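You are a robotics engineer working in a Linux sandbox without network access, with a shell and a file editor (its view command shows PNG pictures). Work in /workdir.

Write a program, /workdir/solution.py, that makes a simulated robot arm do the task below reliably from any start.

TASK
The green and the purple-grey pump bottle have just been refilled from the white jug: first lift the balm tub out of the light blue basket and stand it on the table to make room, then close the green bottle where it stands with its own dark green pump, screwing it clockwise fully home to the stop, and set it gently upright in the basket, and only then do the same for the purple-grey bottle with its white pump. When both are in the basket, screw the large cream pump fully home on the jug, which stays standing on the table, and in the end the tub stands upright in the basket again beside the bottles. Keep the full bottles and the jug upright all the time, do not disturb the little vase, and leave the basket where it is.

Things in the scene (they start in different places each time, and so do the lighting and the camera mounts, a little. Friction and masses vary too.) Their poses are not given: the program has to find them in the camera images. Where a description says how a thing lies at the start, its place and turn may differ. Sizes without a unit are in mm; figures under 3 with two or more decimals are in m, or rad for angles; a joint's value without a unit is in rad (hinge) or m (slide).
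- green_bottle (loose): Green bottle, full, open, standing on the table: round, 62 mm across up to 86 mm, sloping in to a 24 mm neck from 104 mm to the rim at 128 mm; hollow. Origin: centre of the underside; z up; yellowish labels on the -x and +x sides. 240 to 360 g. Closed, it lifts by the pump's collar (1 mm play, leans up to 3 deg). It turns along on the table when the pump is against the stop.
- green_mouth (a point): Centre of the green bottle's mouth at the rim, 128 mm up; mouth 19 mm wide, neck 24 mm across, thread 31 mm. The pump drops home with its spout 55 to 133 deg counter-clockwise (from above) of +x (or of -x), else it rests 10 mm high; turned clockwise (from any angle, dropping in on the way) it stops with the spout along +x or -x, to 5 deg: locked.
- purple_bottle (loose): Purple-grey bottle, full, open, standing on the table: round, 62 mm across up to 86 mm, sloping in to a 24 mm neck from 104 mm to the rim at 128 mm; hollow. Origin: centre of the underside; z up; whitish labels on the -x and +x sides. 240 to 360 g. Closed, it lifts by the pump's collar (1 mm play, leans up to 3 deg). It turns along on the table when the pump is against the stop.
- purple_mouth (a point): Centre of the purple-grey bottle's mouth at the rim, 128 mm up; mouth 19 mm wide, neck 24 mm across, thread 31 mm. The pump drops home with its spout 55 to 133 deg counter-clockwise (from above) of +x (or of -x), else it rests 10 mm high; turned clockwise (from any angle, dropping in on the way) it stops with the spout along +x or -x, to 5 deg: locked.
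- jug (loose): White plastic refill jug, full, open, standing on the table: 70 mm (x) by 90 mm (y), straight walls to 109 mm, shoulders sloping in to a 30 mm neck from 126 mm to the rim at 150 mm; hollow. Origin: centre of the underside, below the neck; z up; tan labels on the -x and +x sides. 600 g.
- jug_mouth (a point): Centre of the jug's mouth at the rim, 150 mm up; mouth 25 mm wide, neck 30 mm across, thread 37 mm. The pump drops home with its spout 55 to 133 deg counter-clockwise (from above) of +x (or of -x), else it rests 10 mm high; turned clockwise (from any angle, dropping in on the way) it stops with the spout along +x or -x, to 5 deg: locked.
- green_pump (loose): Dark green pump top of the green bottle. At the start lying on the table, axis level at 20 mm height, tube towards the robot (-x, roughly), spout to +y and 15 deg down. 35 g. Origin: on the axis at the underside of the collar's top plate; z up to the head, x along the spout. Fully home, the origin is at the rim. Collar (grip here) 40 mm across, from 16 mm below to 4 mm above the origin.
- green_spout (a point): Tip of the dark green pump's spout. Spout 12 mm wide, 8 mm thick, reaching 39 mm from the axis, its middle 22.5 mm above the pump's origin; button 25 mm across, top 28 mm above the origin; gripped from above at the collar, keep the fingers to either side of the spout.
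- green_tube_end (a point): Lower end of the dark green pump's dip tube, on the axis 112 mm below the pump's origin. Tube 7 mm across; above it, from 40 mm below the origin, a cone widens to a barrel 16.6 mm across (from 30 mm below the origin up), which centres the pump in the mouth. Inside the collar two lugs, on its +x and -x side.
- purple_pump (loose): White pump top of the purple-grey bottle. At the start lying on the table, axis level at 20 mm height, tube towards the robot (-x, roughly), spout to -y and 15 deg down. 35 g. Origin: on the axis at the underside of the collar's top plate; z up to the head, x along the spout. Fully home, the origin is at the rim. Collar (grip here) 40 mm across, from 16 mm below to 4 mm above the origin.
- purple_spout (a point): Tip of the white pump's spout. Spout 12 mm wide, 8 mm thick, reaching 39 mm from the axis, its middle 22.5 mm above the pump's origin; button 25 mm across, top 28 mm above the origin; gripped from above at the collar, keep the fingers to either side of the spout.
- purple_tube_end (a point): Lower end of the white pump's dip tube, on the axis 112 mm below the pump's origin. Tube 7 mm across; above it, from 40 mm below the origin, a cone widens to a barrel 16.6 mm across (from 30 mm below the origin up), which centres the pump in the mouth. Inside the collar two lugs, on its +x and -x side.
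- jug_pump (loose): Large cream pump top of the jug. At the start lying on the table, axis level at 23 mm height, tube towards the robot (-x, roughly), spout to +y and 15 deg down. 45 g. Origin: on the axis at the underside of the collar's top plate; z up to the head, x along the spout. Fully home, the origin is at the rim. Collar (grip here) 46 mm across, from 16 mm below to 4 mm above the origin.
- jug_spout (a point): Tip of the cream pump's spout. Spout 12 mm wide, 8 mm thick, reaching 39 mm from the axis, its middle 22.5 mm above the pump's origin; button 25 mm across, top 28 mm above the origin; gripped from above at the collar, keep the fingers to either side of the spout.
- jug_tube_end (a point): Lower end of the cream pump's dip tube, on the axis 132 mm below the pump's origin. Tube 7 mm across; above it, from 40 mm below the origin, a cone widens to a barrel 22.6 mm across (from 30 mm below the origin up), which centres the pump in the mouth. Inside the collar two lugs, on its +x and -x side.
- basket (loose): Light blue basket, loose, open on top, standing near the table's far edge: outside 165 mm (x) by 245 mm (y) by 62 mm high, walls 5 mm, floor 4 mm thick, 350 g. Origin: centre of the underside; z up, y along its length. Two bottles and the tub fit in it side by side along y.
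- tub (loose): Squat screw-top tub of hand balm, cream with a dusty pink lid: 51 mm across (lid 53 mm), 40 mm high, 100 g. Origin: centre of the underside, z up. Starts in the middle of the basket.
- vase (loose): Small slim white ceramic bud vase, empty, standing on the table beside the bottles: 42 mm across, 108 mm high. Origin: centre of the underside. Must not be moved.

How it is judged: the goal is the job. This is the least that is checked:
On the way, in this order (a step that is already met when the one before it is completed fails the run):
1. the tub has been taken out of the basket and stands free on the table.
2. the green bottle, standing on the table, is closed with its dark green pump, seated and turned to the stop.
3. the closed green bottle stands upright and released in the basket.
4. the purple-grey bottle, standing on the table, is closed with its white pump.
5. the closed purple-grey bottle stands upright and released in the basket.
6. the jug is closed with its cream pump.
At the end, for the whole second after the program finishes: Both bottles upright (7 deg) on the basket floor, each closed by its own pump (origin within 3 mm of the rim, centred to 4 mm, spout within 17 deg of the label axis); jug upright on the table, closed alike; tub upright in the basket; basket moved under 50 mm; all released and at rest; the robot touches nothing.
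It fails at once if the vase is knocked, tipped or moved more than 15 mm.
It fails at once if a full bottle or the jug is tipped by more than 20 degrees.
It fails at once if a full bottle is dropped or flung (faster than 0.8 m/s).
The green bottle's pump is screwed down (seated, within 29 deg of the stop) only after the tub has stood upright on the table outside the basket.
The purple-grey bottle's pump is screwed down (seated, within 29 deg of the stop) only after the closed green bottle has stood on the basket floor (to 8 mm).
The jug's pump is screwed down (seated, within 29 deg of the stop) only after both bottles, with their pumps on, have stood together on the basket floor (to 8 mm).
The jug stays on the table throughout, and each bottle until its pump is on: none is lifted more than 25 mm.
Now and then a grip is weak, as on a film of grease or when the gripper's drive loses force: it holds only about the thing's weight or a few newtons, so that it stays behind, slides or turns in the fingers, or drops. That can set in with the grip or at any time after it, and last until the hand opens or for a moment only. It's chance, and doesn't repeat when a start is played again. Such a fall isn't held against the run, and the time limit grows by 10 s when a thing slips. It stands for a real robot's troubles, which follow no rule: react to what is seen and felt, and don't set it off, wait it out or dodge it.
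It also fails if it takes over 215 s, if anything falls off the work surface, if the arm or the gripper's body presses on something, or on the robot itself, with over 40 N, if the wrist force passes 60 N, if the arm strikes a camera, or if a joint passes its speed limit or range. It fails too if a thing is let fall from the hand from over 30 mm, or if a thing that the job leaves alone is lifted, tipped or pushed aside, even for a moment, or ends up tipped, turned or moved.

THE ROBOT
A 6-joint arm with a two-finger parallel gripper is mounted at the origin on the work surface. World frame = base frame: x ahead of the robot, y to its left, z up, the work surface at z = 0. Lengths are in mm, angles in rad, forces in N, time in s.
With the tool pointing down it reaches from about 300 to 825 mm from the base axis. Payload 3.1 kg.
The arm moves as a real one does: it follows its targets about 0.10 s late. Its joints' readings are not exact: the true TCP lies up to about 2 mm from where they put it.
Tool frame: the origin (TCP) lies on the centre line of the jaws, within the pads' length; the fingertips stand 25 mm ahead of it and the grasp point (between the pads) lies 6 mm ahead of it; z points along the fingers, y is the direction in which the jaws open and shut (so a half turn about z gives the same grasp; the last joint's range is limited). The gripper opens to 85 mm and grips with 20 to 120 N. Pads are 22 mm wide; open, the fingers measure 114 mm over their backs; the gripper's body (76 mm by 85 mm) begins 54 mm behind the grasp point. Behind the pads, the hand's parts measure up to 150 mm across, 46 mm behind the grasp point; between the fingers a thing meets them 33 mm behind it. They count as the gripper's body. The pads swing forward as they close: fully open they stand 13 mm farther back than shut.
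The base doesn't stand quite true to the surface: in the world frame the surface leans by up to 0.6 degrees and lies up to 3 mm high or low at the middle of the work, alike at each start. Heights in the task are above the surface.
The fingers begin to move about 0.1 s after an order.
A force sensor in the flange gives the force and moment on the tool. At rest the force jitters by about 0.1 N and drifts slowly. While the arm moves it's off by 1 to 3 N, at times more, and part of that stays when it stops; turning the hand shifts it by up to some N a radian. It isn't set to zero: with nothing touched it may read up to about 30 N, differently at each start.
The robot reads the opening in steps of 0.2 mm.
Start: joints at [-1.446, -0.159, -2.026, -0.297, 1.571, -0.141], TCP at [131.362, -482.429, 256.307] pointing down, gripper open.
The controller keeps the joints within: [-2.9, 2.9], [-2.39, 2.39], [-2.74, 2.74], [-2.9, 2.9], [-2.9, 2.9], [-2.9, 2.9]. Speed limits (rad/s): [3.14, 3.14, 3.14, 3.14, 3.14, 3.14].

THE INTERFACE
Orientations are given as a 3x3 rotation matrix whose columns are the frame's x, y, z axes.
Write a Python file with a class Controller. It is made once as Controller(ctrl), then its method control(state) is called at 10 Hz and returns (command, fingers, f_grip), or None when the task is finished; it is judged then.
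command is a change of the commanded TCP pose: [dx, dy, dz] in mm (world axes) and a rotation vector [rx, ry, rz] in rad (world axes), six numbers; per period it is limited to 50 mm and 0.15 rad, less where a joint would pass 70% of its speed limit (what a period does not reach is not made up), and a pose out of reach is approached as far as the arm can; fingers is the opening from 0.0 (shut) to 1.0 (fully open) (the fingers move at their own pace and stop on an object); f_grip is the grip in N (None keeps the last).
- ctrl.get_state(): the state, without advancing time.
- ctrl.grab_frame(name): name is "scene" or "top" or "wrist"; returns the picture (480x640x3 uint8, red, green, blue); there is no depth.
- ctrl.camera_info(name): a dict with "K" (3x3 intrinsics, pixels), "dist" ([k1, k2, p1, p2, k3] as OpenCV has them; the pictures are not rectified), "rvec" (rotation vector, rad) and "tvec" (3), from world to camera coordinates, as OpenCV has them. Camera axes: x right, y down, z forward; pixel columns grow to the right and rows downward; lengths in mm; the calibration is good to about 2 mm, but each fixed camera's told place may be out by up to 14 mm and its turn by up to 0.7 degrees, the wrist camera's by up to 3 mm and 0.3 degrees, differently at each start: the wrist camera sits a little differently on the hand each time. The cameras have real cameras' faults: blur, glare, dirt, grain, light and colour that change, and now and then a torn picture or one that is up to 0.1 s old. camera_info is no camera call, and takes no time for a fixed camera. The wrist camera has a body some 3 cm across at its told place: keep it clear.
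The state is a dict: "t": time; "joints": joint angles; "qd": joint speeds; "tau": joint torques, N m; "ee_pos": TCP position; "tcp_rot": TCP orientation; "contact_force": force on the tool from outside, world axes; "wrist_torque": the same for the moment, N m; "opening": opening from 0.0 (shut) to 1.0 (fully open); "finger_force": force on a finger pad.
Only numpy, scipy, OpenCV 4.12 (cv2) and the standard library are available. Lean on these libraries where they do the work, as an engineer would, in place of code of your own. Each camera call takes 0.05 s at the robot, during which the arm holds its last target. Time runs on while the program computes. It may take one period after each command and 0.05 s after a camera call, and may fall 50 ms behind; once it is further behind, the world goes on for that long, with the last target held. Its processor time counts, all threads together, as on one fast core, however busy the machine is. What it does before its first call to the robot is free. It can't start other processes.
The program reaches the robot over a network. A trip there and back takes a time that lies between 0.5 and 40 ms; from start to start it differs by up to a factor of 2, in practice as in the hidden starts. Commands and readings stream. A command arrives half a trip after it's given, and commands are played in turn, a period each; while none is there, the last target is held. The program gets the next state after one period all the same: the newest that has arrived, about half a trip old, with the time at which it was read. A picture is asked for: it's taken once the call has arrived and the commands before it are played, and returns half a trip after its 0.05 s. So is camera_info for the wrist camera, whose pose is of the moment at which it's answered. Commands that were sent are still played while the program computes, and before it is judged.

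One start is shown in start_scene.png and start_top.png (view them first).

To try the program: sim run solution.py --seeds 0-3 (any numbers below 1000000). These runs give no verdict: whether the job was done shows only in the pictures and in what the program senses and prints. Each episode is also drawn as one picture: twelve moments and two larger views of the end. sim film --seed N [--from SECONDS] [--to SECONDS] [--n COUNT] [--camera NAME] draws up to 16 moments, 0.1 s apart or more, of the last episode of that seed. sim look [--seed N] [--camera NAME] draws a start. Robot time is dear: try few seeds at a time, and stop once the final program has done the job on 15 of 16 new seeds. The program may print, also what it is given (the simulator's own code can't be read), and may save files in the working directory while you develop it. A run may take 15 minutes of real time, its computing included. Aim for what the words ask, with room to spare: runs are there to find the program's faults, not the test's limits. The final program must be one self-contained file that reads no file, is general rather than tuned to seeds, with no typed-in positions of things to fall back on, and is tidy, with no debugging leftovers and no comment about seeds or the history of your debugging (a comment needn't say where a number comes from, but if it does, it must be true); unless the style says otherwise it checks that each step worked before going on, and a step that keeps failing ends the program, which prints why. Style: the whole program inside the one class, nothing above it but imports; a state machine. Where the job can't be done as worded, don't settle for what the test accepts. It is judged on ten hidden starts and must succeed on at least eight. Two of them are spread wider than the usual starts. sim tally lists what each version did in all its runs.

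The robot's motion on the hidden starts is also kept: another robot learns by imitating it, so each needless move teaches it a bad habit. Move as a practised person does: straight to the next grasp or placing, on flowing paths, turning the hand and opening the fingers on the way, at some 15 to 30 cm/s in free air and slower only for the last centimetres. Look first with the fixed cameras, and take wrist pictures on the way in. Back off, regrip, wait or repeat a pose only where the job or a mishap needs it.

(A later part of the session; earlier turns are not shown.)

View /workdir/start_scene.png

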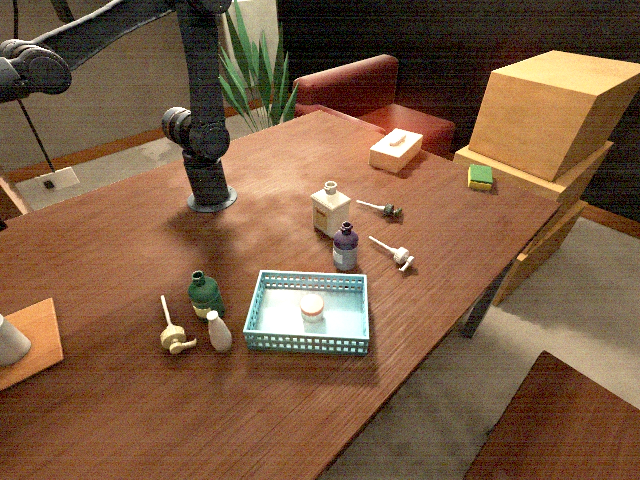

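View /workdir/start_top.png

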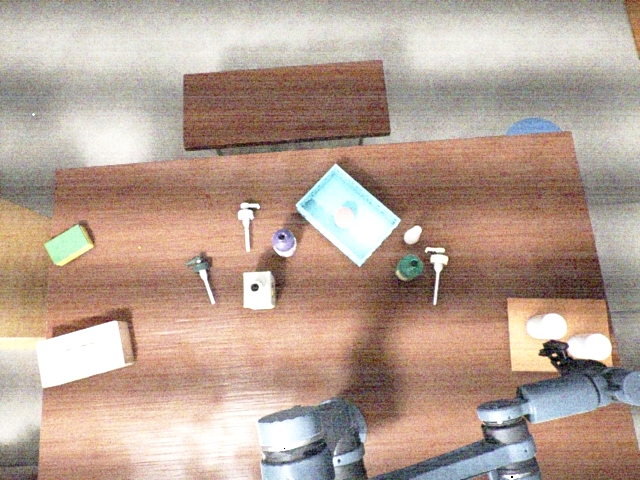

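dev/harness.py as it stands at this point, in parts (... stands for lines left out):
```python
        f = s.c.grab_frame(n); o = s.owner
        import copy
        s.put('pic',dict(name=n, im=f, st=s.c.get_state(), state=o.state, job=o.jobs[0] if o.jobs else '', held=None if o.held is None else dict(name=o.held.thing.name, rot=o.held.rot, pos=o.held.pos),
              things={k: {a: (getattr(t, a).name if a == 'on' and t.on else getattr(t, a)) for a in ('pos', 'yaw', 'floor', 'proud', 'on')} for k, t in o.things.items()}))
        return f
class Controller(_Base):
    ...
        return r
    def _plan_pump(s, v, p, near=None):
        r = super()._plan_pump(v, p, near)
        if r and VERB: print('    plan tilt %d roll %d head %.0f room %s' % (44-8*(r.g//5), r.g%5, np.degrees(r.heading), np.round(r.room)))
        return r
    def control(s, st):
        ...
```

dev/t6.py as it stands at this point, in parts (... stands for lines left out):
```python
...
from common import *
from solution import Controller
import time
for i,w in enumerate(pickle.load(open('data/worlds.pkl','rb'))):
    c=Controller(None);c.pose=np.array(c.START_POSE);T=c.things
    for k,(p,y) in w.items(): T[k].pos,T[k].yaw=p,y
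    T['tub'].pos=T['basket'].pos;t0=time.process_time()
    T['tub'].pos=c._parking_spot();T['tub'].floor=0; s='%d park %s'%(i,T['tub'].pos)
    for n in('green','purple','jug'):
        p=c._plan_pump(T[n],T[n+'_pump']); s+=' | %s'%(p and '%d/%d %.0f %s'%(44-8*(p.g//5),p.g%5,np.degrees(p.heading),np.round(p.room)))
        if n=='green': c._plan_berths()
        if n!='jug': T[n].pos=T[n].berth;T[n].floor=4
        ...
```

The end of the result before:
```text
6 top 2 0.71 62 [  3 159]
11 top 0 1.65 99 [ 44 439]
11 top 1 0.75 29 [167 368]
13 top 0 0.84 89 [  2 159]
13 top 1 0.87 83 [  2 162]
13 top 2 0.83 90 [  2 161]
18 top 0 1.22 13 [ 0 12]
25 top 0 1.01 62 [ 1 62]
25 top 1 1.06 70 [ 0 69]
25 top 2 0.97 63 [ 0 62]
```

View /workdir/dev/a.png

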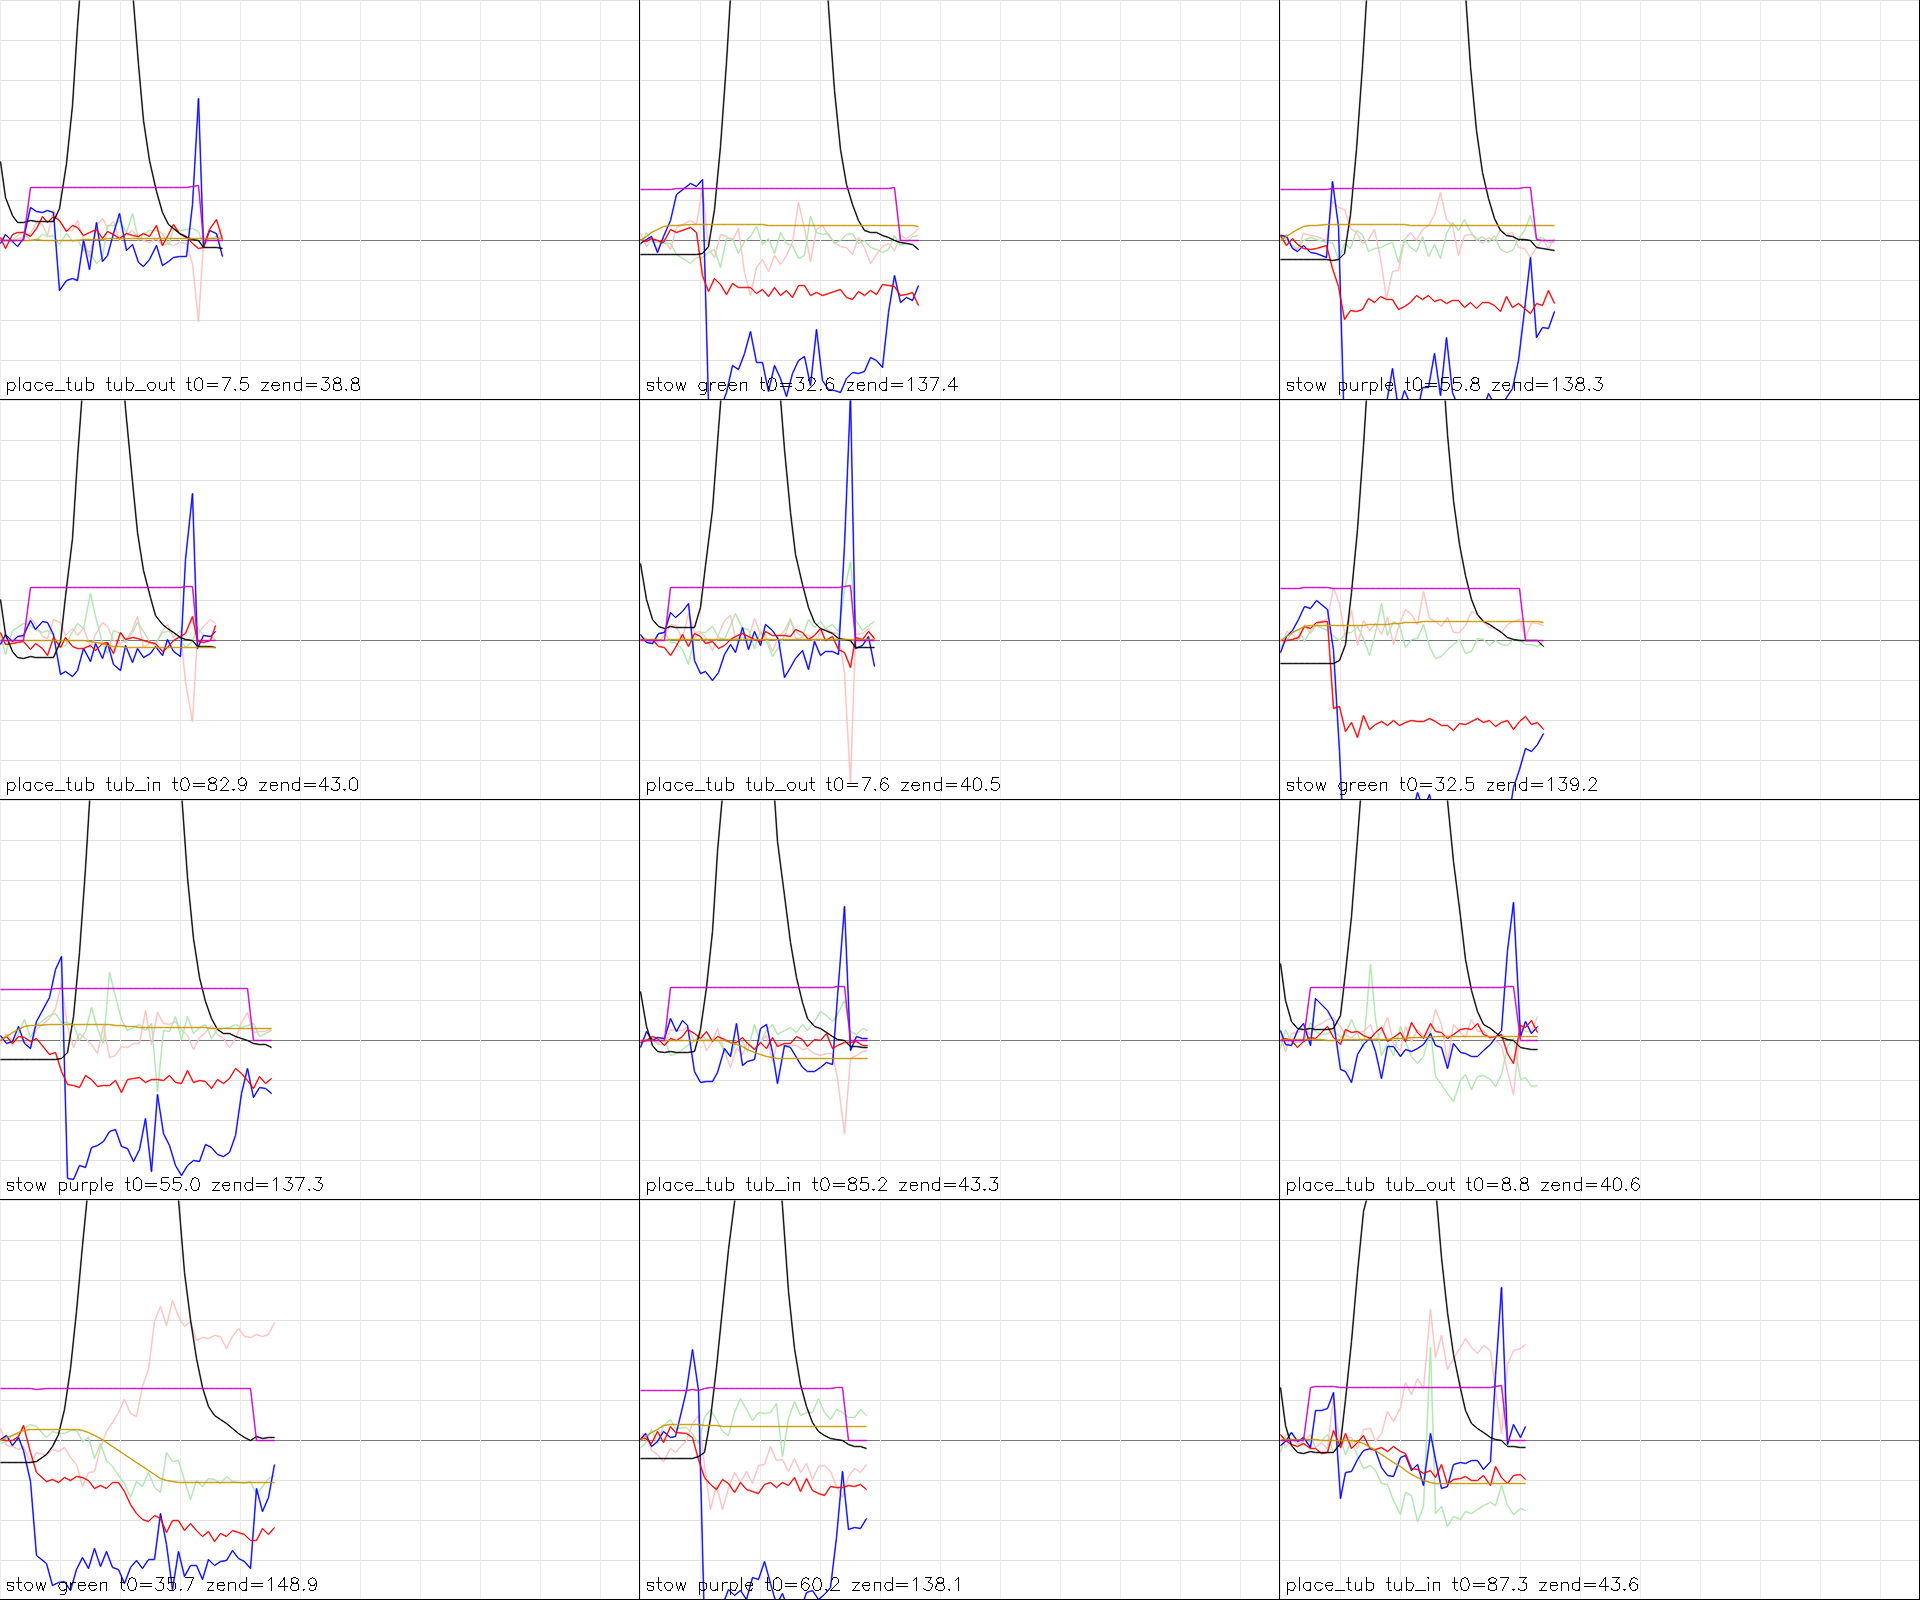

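```bash
cd /workdir; cp solution.py dev/v1.bak; python3 - <<'E'
s=open('solution.py').read()
def sub(a,b,new):
    global s
    i=s.index(a); j=s.index(b,i) if b else len(s); s=s[:i]+new+s[j:]
def rep(a,b):
    global s
    assert a in s,a
    s=s.replace(a,b)
rep('''    # Speeds in mm/s''','''    # Angles of the spout counter-clockwise of the stop between which a pump drops home, and the middle of them.
    DROP_LOW, DROP_AIM, DROP_HIGH = np.radians([55, 94, 133])
    PROUD = 10.0  # how high a pump rests outside these angles
    TOP_GRIP = 6.5  # the TCP's height over a pump's origin when it is gripped from above

    # Speeds in mm/s''')
rep('TURN_RATE, JOINT_RATE = 1.25, 1.7','TURN_RATE, JOINT_RATE = 1.35, 1.8')
rep('FAST, NEAR, SLOW, CREEP = 270.0, 130.0, 45.0, 10.0','FAST, NEAR, SLOW, CREEP = 270.0, 130.0, 60.0, 9.0')
rep('''        self.held = None
        self.width = self.STROKE
''','''        self.held = None
        self.lost = None
        self.way_out = []
        self.unloaded = 0.0
        self.width = self.STROKE
''')
sub('    def _next_job','    # ------------------------------------------------------------------ kinematics','''    def _next_job(self):
        self.jobs.pop(0)
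        if not self.jobs:
            return "finish"
        return "pick_tub" if self.jobs[0].startswith("tub") else "pick_pump"

    def _pair(self):
        return self.things[self.jobs[0]], self.things[self.jobs[0] + "_pump"]

    def _give_up(self, why):
        print(f"Stopped at {self.now['t']:.1f} s in {self.state}: {why}")
        return "done"

    def _retry(self, state, why):
        """Count a failure of the present step, and go on in the given state unless it keeps failing."""
        step = len(self.jobs), self.state
        self.failures[step] = self.failures.get(step, 0) + 1
        if self.failures[step] >= self.TRIES:
            return self._give_up(f"{why}; the step has failed {self.TRIES} times")
        print(f"{self.now['t']:.1f} s, {self.state}: {why}; going on with {state}")
        return state

    def _after_slip(self):
        thing = self.held.thing
        if self._gap() > 4:
            return self._retry("put_back", f"the {thing.name} slipped in the fingers")
        if np.linalg.norm(self.now["ee_pos"][:2] - self.held.origin[:2]) > 20:
            thing.pos = self._held_frame()[1][:2]
        self.held, self.lost = None, thing
        return self._retry("find", f"the {thing.name} slipped out of the fingers")

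    def _state_survey(self):
        """Find everything with the fixed cameras, and calibrate the wrist camera on the pads."""
        self._calibrate_wrist()
        missing = self._survey()
        yield self.pose
        return self._retry("survey", f"cannot find the {missing}") if missing else "overview"

    def _state_overview(self):
        """On the way to the basket, measure the three mouths with the wrist camera."""
        vessels = [self.things[name] for name in ("green", "purple", "jug")]
        yield from self._travel([(self._viewpoint(vessels), self.FAST)])
        if not (yield from self._look(vessels, 34, frames=3)):
            return self._retry("overview", "cannot see the bottles and the jug")
        return "pick_tub"

    def _state_pick_tub(self):
        tub = self.things["tub"]
        self.width = 72.0
        hover = self._shifted(self._tub_grasp(tub.pos, tub.floor), self.UP * (190 if tub.floor else 70))
        yield from self._travel([(hover, self.FAST)])
        if not (yield from self._look([tub], 22)):
            self.lost = tub
            return self._retry("find", "cannot see the tub")
        grasp = self._tub_grasp(tub.pos, tub.floor)
        if (yield from self._reach(grasp, 45)):
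            return self._retry("pick_tub", "the hand met something on the way to the tub")
        if not (yield from self._grasp(tub, 53.0)):
            return self._retry("pick_tub", "no firm grip on the tub")
        return "place_tub"

    def _state_place_tub(self):
        tub = self.things["tub"]
        spot, floor = (self._parking_spot(), 0.0) if self.jobs[0] == "tub_out" else (tub.berth, 4.0)
        return (yield from self._deliver(self._tub_grasp(spot, floor), floor))

    def _state_pick_pump(self):
        """Grip the lying pump's collar from the side."""
        vessel, pump = self._pair()
        self.width = 2 * pump.collar + self.SLACK
        plan = self._plan_pump(vessel, pump)
        yield from self._travel([(self._backed(plan.grasp, 105), self.FAST)])
        if not (yield from self._look([pump], 24)):
            self.lost = pump
            return self._retry("find", f"cannot see the {pump.name}")
        plan = self._plan_pump(vessel, pump, plan.grasp)
        if plan.room < -3:
            return self._give_up(f"no room for the hand at the {pump.name}")
        if (yield from self._reach(plan.grasp, 70)):
            pump.refused.append(plan.grasp)
            return self._retry("pick_pump", f"the hand met something on the way to the {pump.name}")
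        if not (yield from self._grasp(pump, 2 * pump.collar)):
            return self._retry("pick_pump", f"no firm grip on the {pump.name}")
        pump.heading, pump.misses = plan.heading, 0
        return "carry_pump"

    def _state_carry_pump(self):
        """Turn the pump upright on the way to just over its vessel's mouth."""
        vessel, pump = self._pair()
        high, low = (self._pump_over(vessel, pump.heading, pump.tube + over)[0] for over in (34, 14))
        if (yield from self._travel([(high, self.FAST), (low, self.NEAR)], self._slipped)):
            return self._after_slip()
        return "insert"

    def _state_insert(self):
        """Check how the pump sits in the fingers, feed it into the mouth and let go of it."""
        vessel, pump = self._pair()
        yield from self._settle()
        if not self._check_hold():
            return self._retry("put_back", f"the {pump.name} has turned in the fingers")
        start = self._pump_over(vessel, pump.heading, pump.tube + 14)[0]
        if not self._arm(start[None])[3][0]:
            return self._retry("put_back", f"the {pump.name} cannot be held upright")
        sag = self.pose[:3] - self.now["ee_pos"]
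        ahead = self._rotations([start])[0][:, 2] * (1, 1, 0)
        start = self._shifted(start, sag * (1, 1, 0) + (0, 0, 5, -5)[pump.misses % 4] * ahead / np.linalg.norm(ahead))
        if np.abs((start - self.pose) * (1, 1, 1, 130, 130, 130)).max() > 3.5:
            yield from self._follow([(start, self.SLOW)])
            yield from self._settle()
        expected = self._drops_home(vessel, pump.heading)
        height, blocked = yield from self._feed(start, pump, 2.0 if expected else self.PROUD + 2)
        if self._slipped() and height > pump.tube - 20:
            return self._after_slip()
        if blocked and height > 18:
            pump.misses += 1
            yield from self._follow([(start, self.NEAR)])
            return self._retry("insert", f"the {pump.name} stuck {height:.0f} mm over the rim")
        vessel.proud = self.PROUD if height > 5 else 0.0
        pump.pos, pump.yaw, pump.on = vessel.pos, pump.heading, vessel
        pump.settled, pump.turned = expected and not blocked, False
        yield from self._release(self.STROKE)
        return "regrip"

    def _state_regrip(self):
        """Swing the hand over the pump, see how it sits on the vessel, and grip its collar from above."""
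        vessel, pump = self._pair()
        self.width = self.STROKE
        yield from self._travel([(self._shifted(self._top_grasp(vessel, pump), self.UP * 50), self.FAST)])
        yield from self._settle()
        if not self._read_closure(vessel, pump):
            self.lost = vessel if pump.locked else pump
            pump.on = pump.on if pump.locked else None
            return self._retry("find", f"cannot see the {pump.name} on the {vessel.name}")
        self.width = 2 * pump.collar + 24
        if (yield from self._reach(self._top_grasp(vessel, pump), 25)):
            vessel.proud, pump.settled = self.PROUD, False
            return self._retry("regrip", f"the hand came down on the {pump.name}")
        if not (yield from self._grasp(pump, 2 * pump.collar)):
            return self._retry("regrip", f"no firm grip on the {pump.name}")
        return "stow" if pump.locked else "screw"

    def _state_screw(self):
        """Turn the pump clockwise until the vessel turns along, and check that spout and label line up."""
        vessel, pump = self._pair()
        left = self._turn_left(vessel, pump)
        if vessel.proud and left > self.DROP_AIM + 0.2:
            swing = min(left - self.DROP_AIM - 0.2, self.SPIN_LIMIT - self.pose[5])
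            yield from self._follow([(self.pose + (0, 0, 2, 0, 0, share * swing), self.SLOW) for share in (0.05, 1)])
            left -= swing
        seated = yield from self._turn_home(vessel, left + np.radians(8 if vessel.kind == "jug" else 14))
        yield from self._settle()
        pump.yaw, pump.turned, pump.settled = self._heading(self._held_frame()[0]), True, False
        vessel.proud = 0.0 if seated else self.PROUD
        pump.locked = seated and not self._slipped() and self._check_lock(vessel, pump)
        if not pump.locked:
            yield from self._release(self.STROKE)
            return self._retry("regrip", f"the {pump.name} is not at the stop")
        vessel.yaw = pump.yaw
        if vessel.kind == "bottle":
            return "stow"
        yield from self._release(2 * pump.collar + 18)
        return self._next_job()

    def _state_stow(self):
        """Carry the closed bottle by its pump's collar into the basket."""
        bottle, pump = self._pair()
        bottle.pos = self.pose[:2]
        self._hold(bottle)
        self.way_out = [(self._shifted(self.pose, self.UP * 22), self.SLOW), (self._shifted(self.pose, self.UP * 55), self.NEAR)]
        return (yield from self._deliver(self._bottle_goal(bottle), 4.0))

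    def _state_put_back(self):
        """Take a thing that has slipped in the fingers back to where it was picked up."""
        thing, origin = self.held.thing, self.held.origin
        self.held.pos = self.held.pos + (0, 0, 30 * (thing.kind == "bottle"))
        if np.linalg.norm(self.pose[:2] - origin[:2]) > 15:
            if (yield from self._travel([(self._shifted(origin, self.UP * 50), self.NEAR)], lambda: self._gap() < 4)):
                return self._after_slip()
        yield from self._settle()
        yield from self._follow([(self._shifted(origin, self.UP), self.SLOW / 2)], self._pushing(5.0))
        yield from self._release(self.STROKE if thing.kind == "bottle" else self.held.gap + 18)
        self.lost = thing
        return "regrip" if thing.kind == "bottle" else "pick_pump" if thing.kind == "pump" else "pick_tub"

    def _state_find(self):
        """Look down on the place where a thing was lost, and go on from where it is."""
        thing = self.lost
        attempts = self.failures.get((len(self.jobs), "find"), 0)
        self.width = self.STROKE
        poses = self._poses(np.r_[thing.pos, 270 + 70 * attempts], self._downward(np.radians(np.arange(0, 360, 10))))
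        hover = self._best(poses, self._clearance(poses, self.STROKE, self._obstacles([thing])), 20)
        self.way_out = self.way_out or [(self._shifted(self.pose, self.UP * 30), self.NEAR)]
        yield from self._travel([(self._shifted(hover, -30 * self._rotations([hover])[0][:, 0]), self.FAST)])
        yield from self._settle()
        if not self._relocate(thing, 130 + 60 * attempts):
            return self._retry("find", f"cannot find the {thing.name}" + (" upright" if thing.kind != "pump" else ""))
        if thing.kind == "pump":
            return "pick_pump"
        if self.jobs[0] == "tub_out":
            return "pick_tub" if thing.floor else self._next_job()
        if thing.floor and np.linalg.norm(thing.pos - thing.berth) < (60 if thing.kind == "tub" else 12):
            return self._next_job()
        return "pick_tub" if thing.kind == "tub" else "regrip"

    def _state_finish(self):
        """Lift the hand clear of the basket and check that the tub stands in it."""
        tub = self.things["tub"]
        yield from self._follow([(self._shifted(self.pose, self.UP * 130), self.FAST * 0.7)])
        self.way_out = []
        if (yield from self._look([tub], 10)):
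            print(f"Done at {self.now['t']:.1f} s")
            return "done"
        self.jobs, self.lost = ["tub_in"], tub
        return self._retry("find", "cannot see the tub in the basket")

    # ------------------------------------------------------------------ moving, feeling and gripping

    def _force(self):
        return np.array(self.now["contact_force"])

    def _gap(self):
        return self.now["opening"] * self.STROKE

    def _slipped(self):
        return abs(self._gap() - self.held.gap) > 3.5

    def _pushing(self, limit):
        """A guard that trips once something pushes the tool up."""
        rest = self._force()[2]
        return lambda: self._force()[2] - rest > limit

    def _follow(self, legs, guard=None):
        """Move through (pose, speed) legs with rounded corners; True if the guard stopped the move."""
        for pose in self._trajectory(self.pose, legs):
            yield pose
            if guard and guard():
                return True
        return False

    def _travel(self, legs, guard=None):
        """Leave the present grasp, go to the first leg's pose along a free route, then follow the other legs."""
        way_out, self.way_out = self.way_out, []
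        route = self._route(way_out[-1][0] if way_out else self.pose, legs[0][0])
        return (yield from self._follow(way_out + route + legs[1:], guard))

    def _reach(self, grasp, straight):
        """Go in to a grasp, the last stretch along the fingers; if something is met, back off and return True."""
        hover, rest = self.pose, self._force()
        legs = [(self._backed(grasp, straight), self.FAST), (self._backed(grasp, 14), self.NEAR), (grasp, self.SLOW)]
        if (yield from self._follow(legs, lambda: np.linalg.norm(self._force() - rest) > 9)):
            yield self._backed(self.pose, 12)
            yield from self._follow([(self._backed(grasp, straight), self.NEAR), (hover, self.NEAR)])
            return True
        return False

    def _settle(self):
        yield self.pose
        for _ in range(5):
            yield self.pose
            if np.abs(self.now["qd"]).max() < 0.04:
                return

    def _grasp(self, thing, size):
        """Close the fingers; True if they press firmly at the thing's size, else they open again."""
        before, self.width = self.width, 0.0
        for k in range(15):
            gap = self._gap()
            if k < 2:
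                self.unloaded = self._force()[2]
            yield self.pose
            if k > 1 and abs(self._gap() - gap) < 0.5 and gap < before - 2:
                break
        if abs(self._gap() - size) > 4 or self.now["finger_force"] < 0.4 * self.GRIP:
            yield from self._release(before)
            return False
        self._hold(thing)
        self.way_out = [(self._shifted(self.pose, self.UP * 30), self.NEAR * 0.7)]
        return True

    def _hold(self, thing):
        rot, pos = self._frame(thing)
        tool = self._rotations([self.pose])[0]
        self.held = SimpleNamespace(thing=thing, rot=tool.T @ rot, pos=tool.T @ (pos - self.pose[:3]), gap=self._gap(), origin=self.pose)

    def _held_frame(self):
        tool = self.now["tcp_rot"]
        return tool @ self.held.rot, self.now["ee_pos"] + tool @ self.held.pos

    def _release(self, width):
        """Take the pressure off, and open the fingers."""
        self.held, self.width = None, width
        eased = self.pose + np.r_[0, 0, np.clip(self.now["ee_pos"][2] - self.pose[2] - 1, 0, 6), 0, 0, 0]
        for _ in range(12):
            yield eased
            if self._gap() > min(width - 5, 70):
                break
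        self.way_out = [(self._backed(self.pose, 40), self.NEAR)]

    def _deliver(self, goal, floor):
        """Carry the held thing over the goal, lower it until the floor is felt, and let go; returns the next state."""
        thing, forces = self.held.thing, []

        def touched():
            forces.append(self._force()[2])
            near = np.linalg.norm(self.now["ee_pos"][:2] - goal[:2]) < 8
            return self._slipped() or (near and len(forces) > 8 and forces[-1] - np.median(forces[-8:]) > 5)

        legs = [(self._shifted(goal, self.UP * 35), self.FAST), (self._shifted(goal, self.UP * 3), self.SLOW)]
        if not (yield from self._travel(legs, touched)):
            hanging = np.median(forces[-5:])
            felt = yield from self._follow([(self._shifted(goal, -self.UP * 4), self.CREEP)], lambda: self._force()[2] > hanging + 1.8)
        else:
            felt = True
        rot, pos = self._held_frame()
        height = self.now["ee_pos"][2] - goal[2]
        if self._slipped() and height > 10:
            return self._after_slip()
        if height > 26:
            self.way_out = [(self._shifted(self.pose, self.UP * 30), self.NEAR)]
            return self._retry("put_back", f"the {thing.name} met something {height:.0f} mm over its place")
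        sure = felt and height < 6 and not self._slipped()
        self._place(thing, pos[:2], self._heading(rot), floor)
        yield from self._release(self.held.gap + 16)
        if sure:
            return self._next_job()
        self.lost = thing
        return self._retry("find", f"the {thing.name} did not touch down as expected")

    def _place(self, thing, pos, yaw, floor):
        thing.floor = floor
        for moved in (t for t in self.things.values() if t is thing or t.on is thing):
            moved.pos, moved.yaw = pos, yaw

    def _feed(self, start, pump, lowest):
        """Lower the pump into the mouth, yielding to sideways forces; returns its height and whether it was stopped."""
        heights = (2, 6, 7, 14, 19, 42, 62, pump.tube - 30, pump.tube - 6, pump.tube + 8, pump.tube + 14)
        speeds = (20, 20, 10, 10, 40, 50, 140, 140, 50, 50, 25)
        rest, shift, stalled = self._force(), np.zeros(3), 0
        top = pump.tube + 14
        waits = 0
        while waits < 2:
            height, push = top + shift[2], self._force() - rest
            stalled = stalled + 1 if push[2] > 3.5 else 0
            if self._slipped() or stalled >= (14 if 14 < height < 50 else 1 if height <= 14 else 2):
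                return top + self.now["ee_pos"][2] - start[2], True
            aside = np.linalg.norm(push[:2])
            if height < 46 and aside > 1.2:
                shift[:2] += push[:2] / aside * min(0.4 * (aside - 1.2), 0.8)
            speed = np.interp(height, heights, speeds) * np.clip(1.6 - push[2] / 2.5, -0.3, 1)
            shift[2] = max(shift[2] - speed * self.PERIOD, lowest - top)
            waits += top + shift[2] <= lowest + 1e-6
            yield self._shifted(start, shift)
        return lowest, False

    def _turn_home(self, vessel, left):
        """Turn the gripped pump under light pressure, pausing while it drops; True if it ends seated."""
        home = self._mouth(vessel)[2] + self.TOP_GRIP
        pose, rate, riding, pressed = self.pose.copy(), 0.0, 0.0, 0
        seated = pose[2] < home + 2
        while left > 1e-3 and pose[5] < self.SPIN_LIMIT and riding < 2.2 and not self._slipped():
            press, height = self._force()[2] - self.unloaded, self.now["ee_pos"][2] - home
            pressed = pressed + 1 if press > 1.5 else 0
            seated = seated or height < 1.5 or (height < 6 and pressed > 2)
            if seated:
                wanted, sink = min(1.2, np.sqrt(5 * left) + 0.1), np.clip(0.08 * (2.5 - press), -0.5, 0.5)
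            elif pressed and height >= 6:
                wanted, sink = 0.55, np.clip(0.1 * (2 - press), -0.5, 0.2)
                left, riding = max(left, self.DROP_HIGH + 0.25), riding + rate * self.PERIOD
            else:
                wanted, sink = 0.0, 0.0 if pressed else 1.1
            rate = min(wanted, rate + 0.4)
            step = min(rate * self.PERIOD, left)
            left -= step
            pose = pose + (0, 0, max(-sink, home - 2.5 - pose[2]), 0, 0, step)
            yield pose
        return seated

''')
sub('    def _blocks(self','        else:\n            shapes = [shape[:5]','''    def _blocks(self, thing):
        """A thing as upright prisms: (x, y, yaw, half length, half width, corner radius, top)."""
        if thing.on:
            top = thing.on.floor + thing.on.rim + thing.on.proud + 28
            shapes = [(0, 0, 0, 0, thing.collar, top - 24), (0, 0, 0, 0, 13, top), (20, 0, 14, 0, 7, top)]
        elif thing.kind == "pump":
            shapes = [(-6, 0, 10, thing.collar, 0, 2 * thing.collar), (18, 13 * thing.side, 10, 26, 0, thing.collar + 13),
                      (-thing.tube / 2, 0, thing.tube / 2 - 5, 0, 7, thing.collar + 6)]
''')
rep('radius + thing.doubt,','radius,'); rep('doubt=0.0, ','')
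sub('    def _hand(self','    def _clearance','''    def _hand(self, gap):
        """The hand as balls (x, y, z, radius) in the tool frame; the first twelve are the fingers' ends."""
        tip, half = self._fingertips(gap), gap / 2
        back, knuckle, hinge = np.array([(half + 7, tip - 25), (half + 25.7, tip - 51), (57 + 0.065 * gap, -64 - 0.25 * gap)])
        chain = [(half + 3, tip - 6), (half + 5, tip - 15), back, (back + knuckle) / 2, *np.linspace(knuckle, hinge, 4)]
        balls = [(x, s * y, z, 7.5) for y, z in chain for x in (-6, 6) for s in (-1, 1)]
        balls += [(x, s * (half + 4), tip - 48, 10) for x in (-10, 10) for s in (-1, 1)]
        balls += [(x, y, -68, 23) for x in (-16, 16) for y in (-20, 20)]
        balls += [(0, 0, z, 44) for z in (-98, -130, -165)] + [(0, 0, -208, 50), (0, 0, -250, 45), (69, -11, -118, 24)]
        return np.array(balls, float)

''')
rep('over_table[:, :6] = np.inf','over_table[:, :12] = np.inf')
rep('def _route(self, goal, lift):','def _route(self, start, goal):')
rep('''        legs = [(self._shifted(self.pose, self.UP * lift), self.NEAR * 0.7)] if lift else []
        start = legs[0][0] if legs else self.pose
''','')
rep('return legs + best[1]','return best[1]')
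rep('''            if spare > best[0]:
                best = spare, way
''','''            if spare > best[0] + 0.5:
                best = spare, way
''')
sub('    def _turn_needed','    def _top_options','''    def _angles_to_stop(self, vessel, heading):
        """The spout's angle to the stop for each direction of the labels, and the votes for it."""
        if vessel.kind == "jug":
            return np.array([(heading - vessel.yaw) % np.pi]), np.zeros(1)
        return (heading - self.YAWS) % np.pi, vessel.votes

    def _drops_home(self, vessel, heading):
        angles, votes = self._angles_to_stop(vessel, heading)
        return np.any(np.abs(angles[votes > votes.max() - 0.3] - self.DROP_AIM) < np.radians(42))

    def _turn_left(self, vessel, pump):
        """The most that the pump may still have to be turned, given how it sits and what is known of the labels."""
        if pump.locked:
            return 0.0
        angles, votes = self._angles_to_stop(vessel, pump.yaw)
        if vessel.proud:
            angles = np.where(angles < self.DROP_LOW + 0.2, angles + np.pi, angles)
        else:
            angles = np.where(angles > np.radians(155), angles - np.pi, angles)
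            votes = votes - 100 * ((angles > self.DROP_HIGH + 0.1) | (not pump.turned) * (angles < self.DROP_LOW - 0.1))
        return max(angles[votes > votes.max() - 0.35].max(), 0.0)

''')
sub('    def _top_options','    # ------------------------------------------------------------------ models','''    def _top_grasp(self, vessel, pump):
        """A grip from above with the spout between the fingers, which leaves the wrist room for the turn."""
        skews = np.radians([0, -12, 12, -22, 22] * 2)
        rots = self._downward(pump.yaw + skews + np.repeat([0, np.pi], 5))
        poses = self._poses(self._mouth(vessel) + self.UP * (vessel.proud + self.TOP_GRIP), rots)
        room = self._clearance(poses, 2 * pump.collar + 24, self._obstacles([vessel]))
        short = np.maximum(poses[:, 5] + self._turn_left(vessel, pump) + 0.3 - self.SPIN_LIMIT, 0)
        return self._best(poses, room, 10, 2 * np.abs(skews) + 6 * short + 2 * (short > 0))

    def _plan_pump(self, vessel, pump, near=None):
        """Choose the grip on the lying pump together with a heading of its spout at which it drops home."""
        headings = np.radians(np.arange(0, 360, 6))
        rests_high = []
        for heading in headings:
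            angles, votes = self._angles_to_stop(vessel, heading)
            off = np.degrees(np.abs(angles - self.DROP_AIM + 0.06))
            rests_high.append(np.average(np.interp(off, (0, 14, 26, 40), (0, 0.4, 2.5, 4.5)), weights=np.exp(5 * (votes - votes.max()))))
        around_vessel = self._obstacles([pump, vessel])
        rot, pos = self._frame(pump)
        grasps, rooms, awkward = self._pump_grasps(pump, self._obstacles([pump]))
        if near is not None:
            awkward += 6 * np.linalg.norm(grasps[:, 3:] - near[3:], axis=1)
        for refused in pump.refused:
            awkward += 12 * np.exp(-np.linalg.norm(grasps[:, 3:] - refused[3:], axis=1) / 0.15)
        best = None
        for g in np.argsort(awkward)[:10]:
            if best and awkward[g] + 2 > best.cost:
                break
            tool = self._rotations([grasps[g]])[0]
            load = SimpleNamespace(thing=pump, rot=tool.T @ rot, pos=tool.T @ (pos - grasps[g][:3]))
            low, high = (self._pump_over(vessel, headings, height, load) for height in (0, pump.tube + 34))
            room = np.minimum(self._clearance(low, self.STROKE, around_vessel), np.where(self._arm(high)[3], np.inf, -1000))
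            turning = np.linalg.norm(high[:, 3:] - grasps[g][3:], axis=1) + np.linalg.norm(low[:, 3:5], axis=1)
            cost = awkward[g] + 0.7 * turning + rests_high + 0.3 * np.maximum(18 - room, 0)
            k = cost.argmin()
            if best is None or cost[k] < best.cost:
                best = SimpleNamespace(cost=cost[k], grasp=grasps[g], heading=headings[k], room=min(rooms[g], room[k]), g=g, high=rests_high[k])
        return best

''')
rep('''        tilts, rolls = np.radians(list(product((44, 36, 28, 20, 12, 4), (0, -6, 6, -11, 11)))).T
''','''        tilts, rolls, flips = np.radians(list(product((44, 36, 28, 20, 12, 4), (0, -6, 6, -11, 11), (0,) if np.cos(pump.yaw) > 0 else (0, 180)))).T
''')
rep('''self._turn((0, 1, 0), tilts) @ self.FLIP
''','''self._turn((0, 1, 0), tilts) @ self._downward(flips)
''')
rep('awkward + 10 * (beyond < 5.5)','awkward + 10 * (beyond < 5.5) + 3 * flips')
rep('''                collar=collar, tube=tube, side=side, heading=0.0,''','''                collar=collar, tube=tube, side=side, heading=0.0, misses=0, refused=[], settled=False, turned=False, locked=False,''')
rep('rim=128.0, contrast=contrast,','rim=128.0, contrast=contrast, votes=np.zeros(len(self.YAWS)),')
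rep('add("tub", "tub", [], [(lathe((40, 26)), "pink")],','add("tub", "tub", [], [(lathe((40, 26)), "pink"), (lathe((40, 26)), "any")],')
rep('''lathe((126, 15))]), "cream"),
                           (lathe((126, 15), (150, 15)), "cream")]''','''lathe((126, 15))]), "any"),
                           (lathe((126, 15), (150, 15)), "any")]''')
rep('"cream": (-1.2, 1.1, 0.25), ','')
rep('''    def _wrist_view(self):
        """A wrist picture with its camera, and the hand marked as hiding part of it."""
        picture = self._picture("wrist", 1)''','''    def _wrist_view(self, frames=1):
        """A wrist picture with its camera, and the hand marked as hiding part of it."""
        picture = self._picture("wrist", frames)''')
rep('''        ticks = np.arange(-round(reach / step), round(reach / step) + 1) * step
        shifts = (ticks[:, None, None] * plane[0] + ticks[None, :, None] * plane[1]).reshape(-1, 3)
''','''        shifts = self._grid(plane, reach, step)
''')
rep('''    def _search(self''','''    @staticmethod
    def _grid(plane, reach, step):
        ticks = np.arange(-round(reach / step), round(reach / step) + 1) * step
        return (ticks[:, None, None] * plane[0] + ticks[None, :, None] * plane[1]).reshape(-1, 3)

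    def _search(self''')
rep('''edges={}, picture=self._picture("wrist", 3))''','''edges={}, hidden=self.NOTHING,
                               picture=self._picture("wrist", 3))''')
rep('''            taken += self._blocks(things[name])
        return None''','''            taken += self._blocks(things[name])
            found[name] = free[0]
        for name in ("green", "purple"):
            things[name].votes = self._label_votes(views[1], things[name], found[name].pos - found[name].errors[1][:2])
        return None''')
sub('    def _in_sight',None,'''    def _look(self, wanted, reach, frames=1):
        """Measure the wanted things with the wrist camera, and any others it now sees better; True if all are seen."""
        yield from self._settle()
        view, seen = self._wrist_view(frames), True
        names = [thing.name for thing in wanted]
        for thing in wanted + [t for t in self.things.values() if t.name not in names]:
            needed = thing.name in names
            in_sight = self._visible(view, np.vstack(self._solids(thing))).mean()
            covered = thing.on or any(t.on is thing for t in self.things.values())
            if covered or not (needed or in_sight > (0.45 if thing.kind == "basket" else 0.8)):
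                continue
            distance = np.linalg.norm(self._frame(thing)[1] - view.eye) / max(in_sight, 0.5) ** 2
            if needed or distance < 0.8 * thing.seen_from:
                score, pos, yaw = self._refine(view, thing, reach if needed else 20 if thing.seen_from == np.inf else 4)
                if score < (0.25 if needed else 0.45):
                    seen = seen and not needed
                    continue
                if thing.seen_from == np.inf:
                    self._shift_unseen(pos - thing.pos)
                thing.pos, thing.yaw, thing.seen_from = pos, yaw, distance
            if thing.kind == "bottle":
                thing.votes = thing.votes + self._label_votes(view, thing, thing.pos)
        return seen

    def _shift_unseen(self, error):
        """Correct what only the fixed cameras have seen by the running mean of their errors."""
        unseen = [thing for thing in self.things.values() if thing.seen_from == np.inf]
        for thing in unseen:
            thing.pos = thing.pos + error / (len(self.things) - len(unseen) + 1)

    def _relocate(self, thing, reach):
        """Search a wrist picture for a thing that has been lost, in any direction; True if it is found."""
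        view, basket = self._wrist_view(3), self.things["basket"]
        inside = np.array([(*basket.pos, basket.yaw, 77, 117, 0, 62)])
        others = self._obstacles([thing, basket])
        xs, ys = thing.pos[:, None] + np.arange(-reach, reach + 1, 3.0)
        free = self._distances(np.stack(np.meshgrid(xs, ys, [0.0], indexing="ij"), -1)[:, :, 0], others) > 12
        yaws = np.radians(np.arange(0, 360, 9)) if thing.kind == "pump" else [0.0]
        model = SimpleNamespace(**{**vars(thing), "marks": () if thing.kind == "bottle" else thing.marks})
        scores = self._sweep(view, model, xs, ys, yaws, 2.5) * free
        best = (-np.inf,)
        for _ in range(4):
            k, i, j = np.unravel_index(scores.argmax(), scores.shape)
            scores[:, np.hypot(xs[:, None] - xs[i], ys - ys[j]) < 25] = -1
            model.pos, model.yaw = np.array([xs[i], ys[j]]), yaws[k] if thing.kind == "pump" else thing.yaw
            model.floor = 4.0 * (self._distances(np.r_[model.pos, 0], inside) < 0)
            for model.side in (-1, 1) if thing.kind == "pump" else (None,):
                best = max(best, (*self._refine(view, model, 10), model.floor, model.side), key=lambda fit: fit[0])
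        if best[0] < 0.36:
            return False
        self._place(thing, *best[1:4])
        thing.side = best[4]
        return True

    def _variant(self, pump, parts, marks=()):
        """Some of a pump's parts, to be matched against any background."""
        return SimpleNamespace(parts=[(corners, ink and "any") for corners, ink in pump.parts[parts]], marks=[(m, "any") for m in marks])

    def _check_hold(self):
        """See how the pump sits in the fingers and follow it if it has moved; False if it is far out."""
        view, held = self._wrist_view(), self.held
        tool, (rot, pos) = self.now["tcp_rot"], self._held_frame()
        model, plane = self._variant(held.thing, slice(None)), np.array([tool[:, 2], tool[:, 0]])
        as_gripped = self._search(view, model, rot, pos, plane, 3.0, 0.5, np.radians([-1, 0, 1]), 1.2)[0]
        fits = [(*self._search(view, model, self._turn(tool[:, 1], angle) @ rot, pos, plane, 12.0, 1.0, np.radians([-2, -1, 0, 1, 2]), 1.2), angle)
                for angle in np.radians(np.arange(-15, 16, 5))]
        score, shift, turn, angle = max(fits, key=lambda fit: fit[0])
        if score < 0.2:
            return False
        if score > as_gripped + (0.0 if held.thing.misses else 0.06):
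            held.rot, held.pos = self._turn((0, 1, 0), angle + turn) @ held.rot, held.pos + tool.T @ shift
        return True

    def _spout_heading(self, view, pump, origin, spread):
        """The direction in which the spout of an upright pump is seen, within a spread about the believed one."""
        spout = self._variant(pump, slice(0), [self._box((13, 38), (-5.5, 5.5), (25.5,))])
        turns = np.arange(-spread, spread + 0.01, np.radians(4))
        shifts = self._grid(self.FLAT, 1.0, 0.5)
        scores = [self._match(view, self._outline(view, spout, self._turn(self.UP, pump.yaw + turn), origin, 40), shifts, 1.2).max()
                  + 0.1 * np.exp(-(turn / 0.25) ** 2) for turn in turns]
        return pump.yaw + turns[np.argmax(scores)]

    def _vessel_heading(self, view, jug, pos):
        """The direction of the jug's labels, near the believed one or the spout's."""
        yaws = np.radians(np.arange(0, 180, 6))
        shifts = self._grid(self.FLAT, 3.0, 1.0)
        scores = [self._match(view, self._outline(view, jug, *self._frame(jug, pos, yaw), 80), shifts, 2.5).max() for yaw in yaws]
        yaw = yaws[np.argmax(scores)]
        return yaw + self._search(view, jug, *self._frame(jug, pos, yaw), self.FLAT, 3.0, 0.5, np.radians(np.arange(-4, 5)), 1.0)[2]

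    def _read_closure(self, vessel, pump):
        """Measure the vessel's place, and the height and heading of the pump on it; False if they are not seen."""
        view = self._wrist_view()
        below = self._behind(view, self._solids(pump)[2:] + [self._lathe((-18, pump.collar + 3), (4, pump.collar + 3)) + self._frame(pump)[1]])
        if vessel.kind == "jug" and pump.turned:
            vessel.yaw = self._vessel_heading(below, vessel, vessel.pos)
        shifts = self._grid(self.FLAT, 9.0, 0.75)
        body = self._match(below, self._outline(below, vessel, *self._frame(vessel), 110), shifts, 1.2)
        head = self._variant(pump, slice(2, 5), [self._lathe((28, 12))])
        fits = []
        for proud in (0.0, self.PROUD):
            outline = self._outline(view, head, np.eye(3), self._mouth(vessel) + self.UP * (proud - 1.5), 110)
            top = self._match(view, outline, shifts, 1.2)
            loose = cv2.dilate(top.reshape(25, 25), np.ones((3, 3), np.uint8)).ravel()
            total = body + (top + loose) / 2 + (proud == vessel.proud) * (0.5 if pump.settled or pump.locked else 0.03)
            fits.append((total.max(), proud, total.argmax(), loose[total.argmax()]))
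        _, proud, k, seen = max(fits)
        if seen < 0.12 or body[k] < 0.12:
            return False
        vessel.proud, vessel.pos = proud, vessel.pos + shifts[k, :2]
        pump.pos = vessel.pos
        pump.yaw = self._spout_heading(view, pump, self._frame(pump)[1], np.radians(20 if pump.settled else 180))
        if vessel.kind == "bottle":
            vessel.votes = vessel.votes + 2 * self._label_votes(self._behind(view, self._solids(pump)[2:]), vessel, vessel.pos)
        return True

    def _check_lock(self, vessel, pump):
        """Whether the gripped pump's spout is seen in line with the vessel's labels."""
        view = self._wrist_view()
        vessel.pos = pump.pos = self.now["ee_pos"][:2]
        pump.yaw = self._spout_heading(view, pump, self._held_frame()[1], np.radians(40))
        below = self._behind(view, self._solids(pump)[2:])
        if vessel.kind == "jug":
            vessel.yaw = self._vessel_heading(below, vessel, vessel.pos)
        else:
            vessel.votes = self._label_votes(below, vessel, vessel.pos)
        angles, votes = self._angles_to_stop(vessel, pump.yaw)
        return np.abs(self._half_turn(angles[votes > votes.max() - 0.2])).min() < np.radians(9)
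''')
rep('def _sweep(self, view, thing, xs, ys, yaws):','def _sweep(self, view, thing, xs, ys, yaws, blur):')
rep('shifts, 1.7).reshape','shifts, blur).reshape'); rep('xs, ys, yaws) for view in views]','xs, ys, yaws, 1.7) for view in views]')
open('solution.py','w').write(s)
h=open('dev/harness.py').read()
h=h.replace("print('    plan tilt %d roll %d head %.0f room %s' % (44-8*(r.g//5), r.g%5, np.degrees(r.heading), np.round(r.room)))","print('    plan tilt %d roll %d head %.0f room %s high %.1f' % (44-8*(r.g//5), r.g%5, np.degrees(r.heading), np.round(r.room), r.high))")
h=h.replace("('pos', 'yaw', 'floor', 'proud', 'on')}","('pos', 'yaw', 'floor', 'proud', 'on', 'votes', 'side', 'settled', 'turned', 'locked') if hasattr(t, a)}")
h+='''    def _ang(s, v, p):
        a, w = s._angles_to_stop(v, p.yaw); return np.degrees(s._half_turn(a[w > w.max() - .2] - 1) + 1).round()
    def _read_closure(s, v, p):
        a = (v.pos, v.proud, p.yaw); r = super()._read_closure(v, p)
        print('    closure %s d=%s proud %d->%d dyaw %.0f angle %s left %.0f' % (r, (v.pos - a[0]).round(1), a[1], v.proud, np.degrees(p.yaw - a[2]), s._ang(v, p), np.degrees(s._turn_left(v, p))))
        return r
    def _check_lock(s, v, p):
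        y = p.yaw; r = super()._check_lock(v, p)
        print('    lock %s dyaw %.0f angle %s' % (r, np.degrees(p.yaw - y), s._ang(v, p))); return r
    def _check_hold(s):
        a = s.held.rot, s.held.pos; r = super()._check_hold()
        if a[0] is not s.held.rot: print('    hold moved', (s.held.pos - a[1]).round(1), np.degrees(cv2.Rodrigues(s.held.rot @ a[0].T)[0].ravel()).round())
        return r
'''
open('dev/harness.py','w').write(h)
E
cd dev; sed -i "s/np.round(p.room)))/np.round(p.room)))/" t6.py; cat > t11.py <<'E'
from off import *
from t5 import Fake as F0
import time
W=pickle.load(open('data/worlds.pkl','rb'))
for i,d in enumerate(starts()):
    c=Controller(F0(d)); t0=time.process_time(); c.control(d['state']); T=c.things
    s='%d %.1fs '%(i,time.process_time()-t0)+' '.join('%.2f'%t.score for t in T.values())+' maxd %.0f'%max(np.linalg.norm(T[k].pos-p) for k,(p,y) in W[i].items() if k!='tub')+' jy %.0f'%np.degrees(c._half_turn(T['jug'].yaw-W[i]['jug'][1]))
    t0=time.process_time();T['tub'].pos=c._parking_spot();T['tub'].floor=0
    for n in('green','purple','jug'):
        p=c._plan_pump(T[n],T[n+'_pump']); s+=' | %d/%d r%.0f h%.1f'%(44-8*(p.g//5),p.g%5,p.room,p.high)
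        if n=='green': c._plan_berths()
        if n!='jug': T[n].pos=T[n].berth;T[n].floor=4
        T[n+'_pump'].on=T[n];T[n+'_pump'].pos=T[n].pos
    print(s,'tub',c._tub_options(T['tub'].berth,4.)[1].max().round(),'%.2f'%(time.process_time()-t0))
for s in (1,2,3):
    L,c=load(s)
    for p in L['pic']:
        if p['state'] not in('regrip','screw'): continue
        v=at(c,p);ves=c.things[p['job']];pump=c.things[p['job']+'_pump'];t0=time.process_time();a=ves.pos,ves.proud,pump.yaw
        if p['state']=='regrip': r=c._read_closure(ves,pump)
        else: ves.proud=0;pump.yaw=c._heading(c._held_frame()[0]);a=ves.pos,ves.proud,pump.yaw;r=c._check_lock(ves,pump)
        an,w=c._angles_to_stop(ves,pump.yaw)
        print(s,p['job'],p['state'],r,(ves.pos-a[0]).round(1),a[1],ves.proud,'dyaw %.0f'%np.degrees(pump.yaw-a[2]),np.degrees(an[w>w.max()-.2]).round(),'%.2f'%(time.process_time()-t0))
E
OMP_NUM_THREADS=1 python3 t11.py
```

```text
0 6.5s 1.54 0.94 1.58 1.53 1.30 1.15 1.63 1.42 1.76 maxd 2 jy -0 | 28/0 r22 h0.4 | 28/0 r39 h0.4 | 28/1 r4 h0.3 tub 10.0 0.15
1 2.7s 1.49 1.25 1.66 1.62 1.16 1.37 1.55 1.53 1.32 maxd 0 jy -0 | 28/0 r15 h0.5 | 36/0 r30 h1.2 | 36/0 r39 h0.6 tub 10.0 0.19
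2 3.5s 1.76 1.37 1.57 1.46 1.25 1.46 1.63 1.72 1.77 maxd 1 jy 0 | 44/0 r24 h0.8 | 44/0 r33 h1.4 | 44/0 r36 h2.1 tub 10.0 0.24
3 2.7s 1.75 1.52 1.55 1.66 1.26 1.45 1.57 1.65 1.80 maxd 0 jy -4 | 36/1 r14 h1.3 | 20/4 r4 h4.5 | 36/0 r39 h0.1 tub 9.0 0.23
4 4.1s 1.68 1.55 1.66 1.62 1.19 1.33 1.56 1.71 1.63 maxd 0 jy -3 | 28/0 r10 h0.2 | 36/0 r36 h2.1 | 36/0 r38 h3.0 tub 10.0 0.35
5 2.8s 1.53 1.04 1.47 1.50 1.07 1.38 1.30 1.51 1.77 maxd 1 jy 0 | 36/2 r9 h0.5 | 36/0 r36 h0.7 | 36/0 r39 h3.1 tub 10.0 0.22
6 3.1s 1.72 1.63 1.60 1.42 1.16 1.51 1.47 1.67 1.06 maxd 0 jy 0 | 36/0 r29 h0.3 | 28/0 r32 h0.5 | 36/0 r39 h0.1 tub 10.0 0.18
7 2.5s 1.72 1.43 1.57 1.64 1.14 1.50 1.50 1.73 1.73 maxd 1 jy -0 | 36/0 r18 h0.6 | 12/4 r12 h4.5 | 36/0 r39 h0.0 tub 10.0 0.24
Traceback (most recent call last):
  File "/workdir/dev/t11.py", line 7, in <module>
    s='%d %.1fs '%(i,time.process_time()-t0)+' '.join('%.2f'%t.score for t in T.values())+' maxd %.0f'%max(np.linalg.norm(T[k].pos-p) for k,(p,y) in W[i].items() if k!='tub')+' jy %.0f'%np.degrees(c._half_turn(T['jug'].yaw-W[i]['jug'][1]))
                                             ~~~~~~~~^^^^^^^^^^^^^^^^^^^^^^^^^^^^^^^^^^^^
  File "/workdir/dev/t11.py", line 7, in <genexpr>
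    s='%d %.1fs '%(i,time.process_time()-t0)+' '.join('%.2f'%t.score for t in T.values())+' maxd %.0f'%max(np.linalg.norm(T[k].pos-p) for k,(p,y) in W[i].items() if k!='tub')+' jy %.0f'%np.degrees(c._half_turn(T['jug'].yaw-W[i]['jug'][1]))
                                                             ^^^^^^^
AttributeError: 'types.SimpleNamespace' object has no attribute 'score'
```

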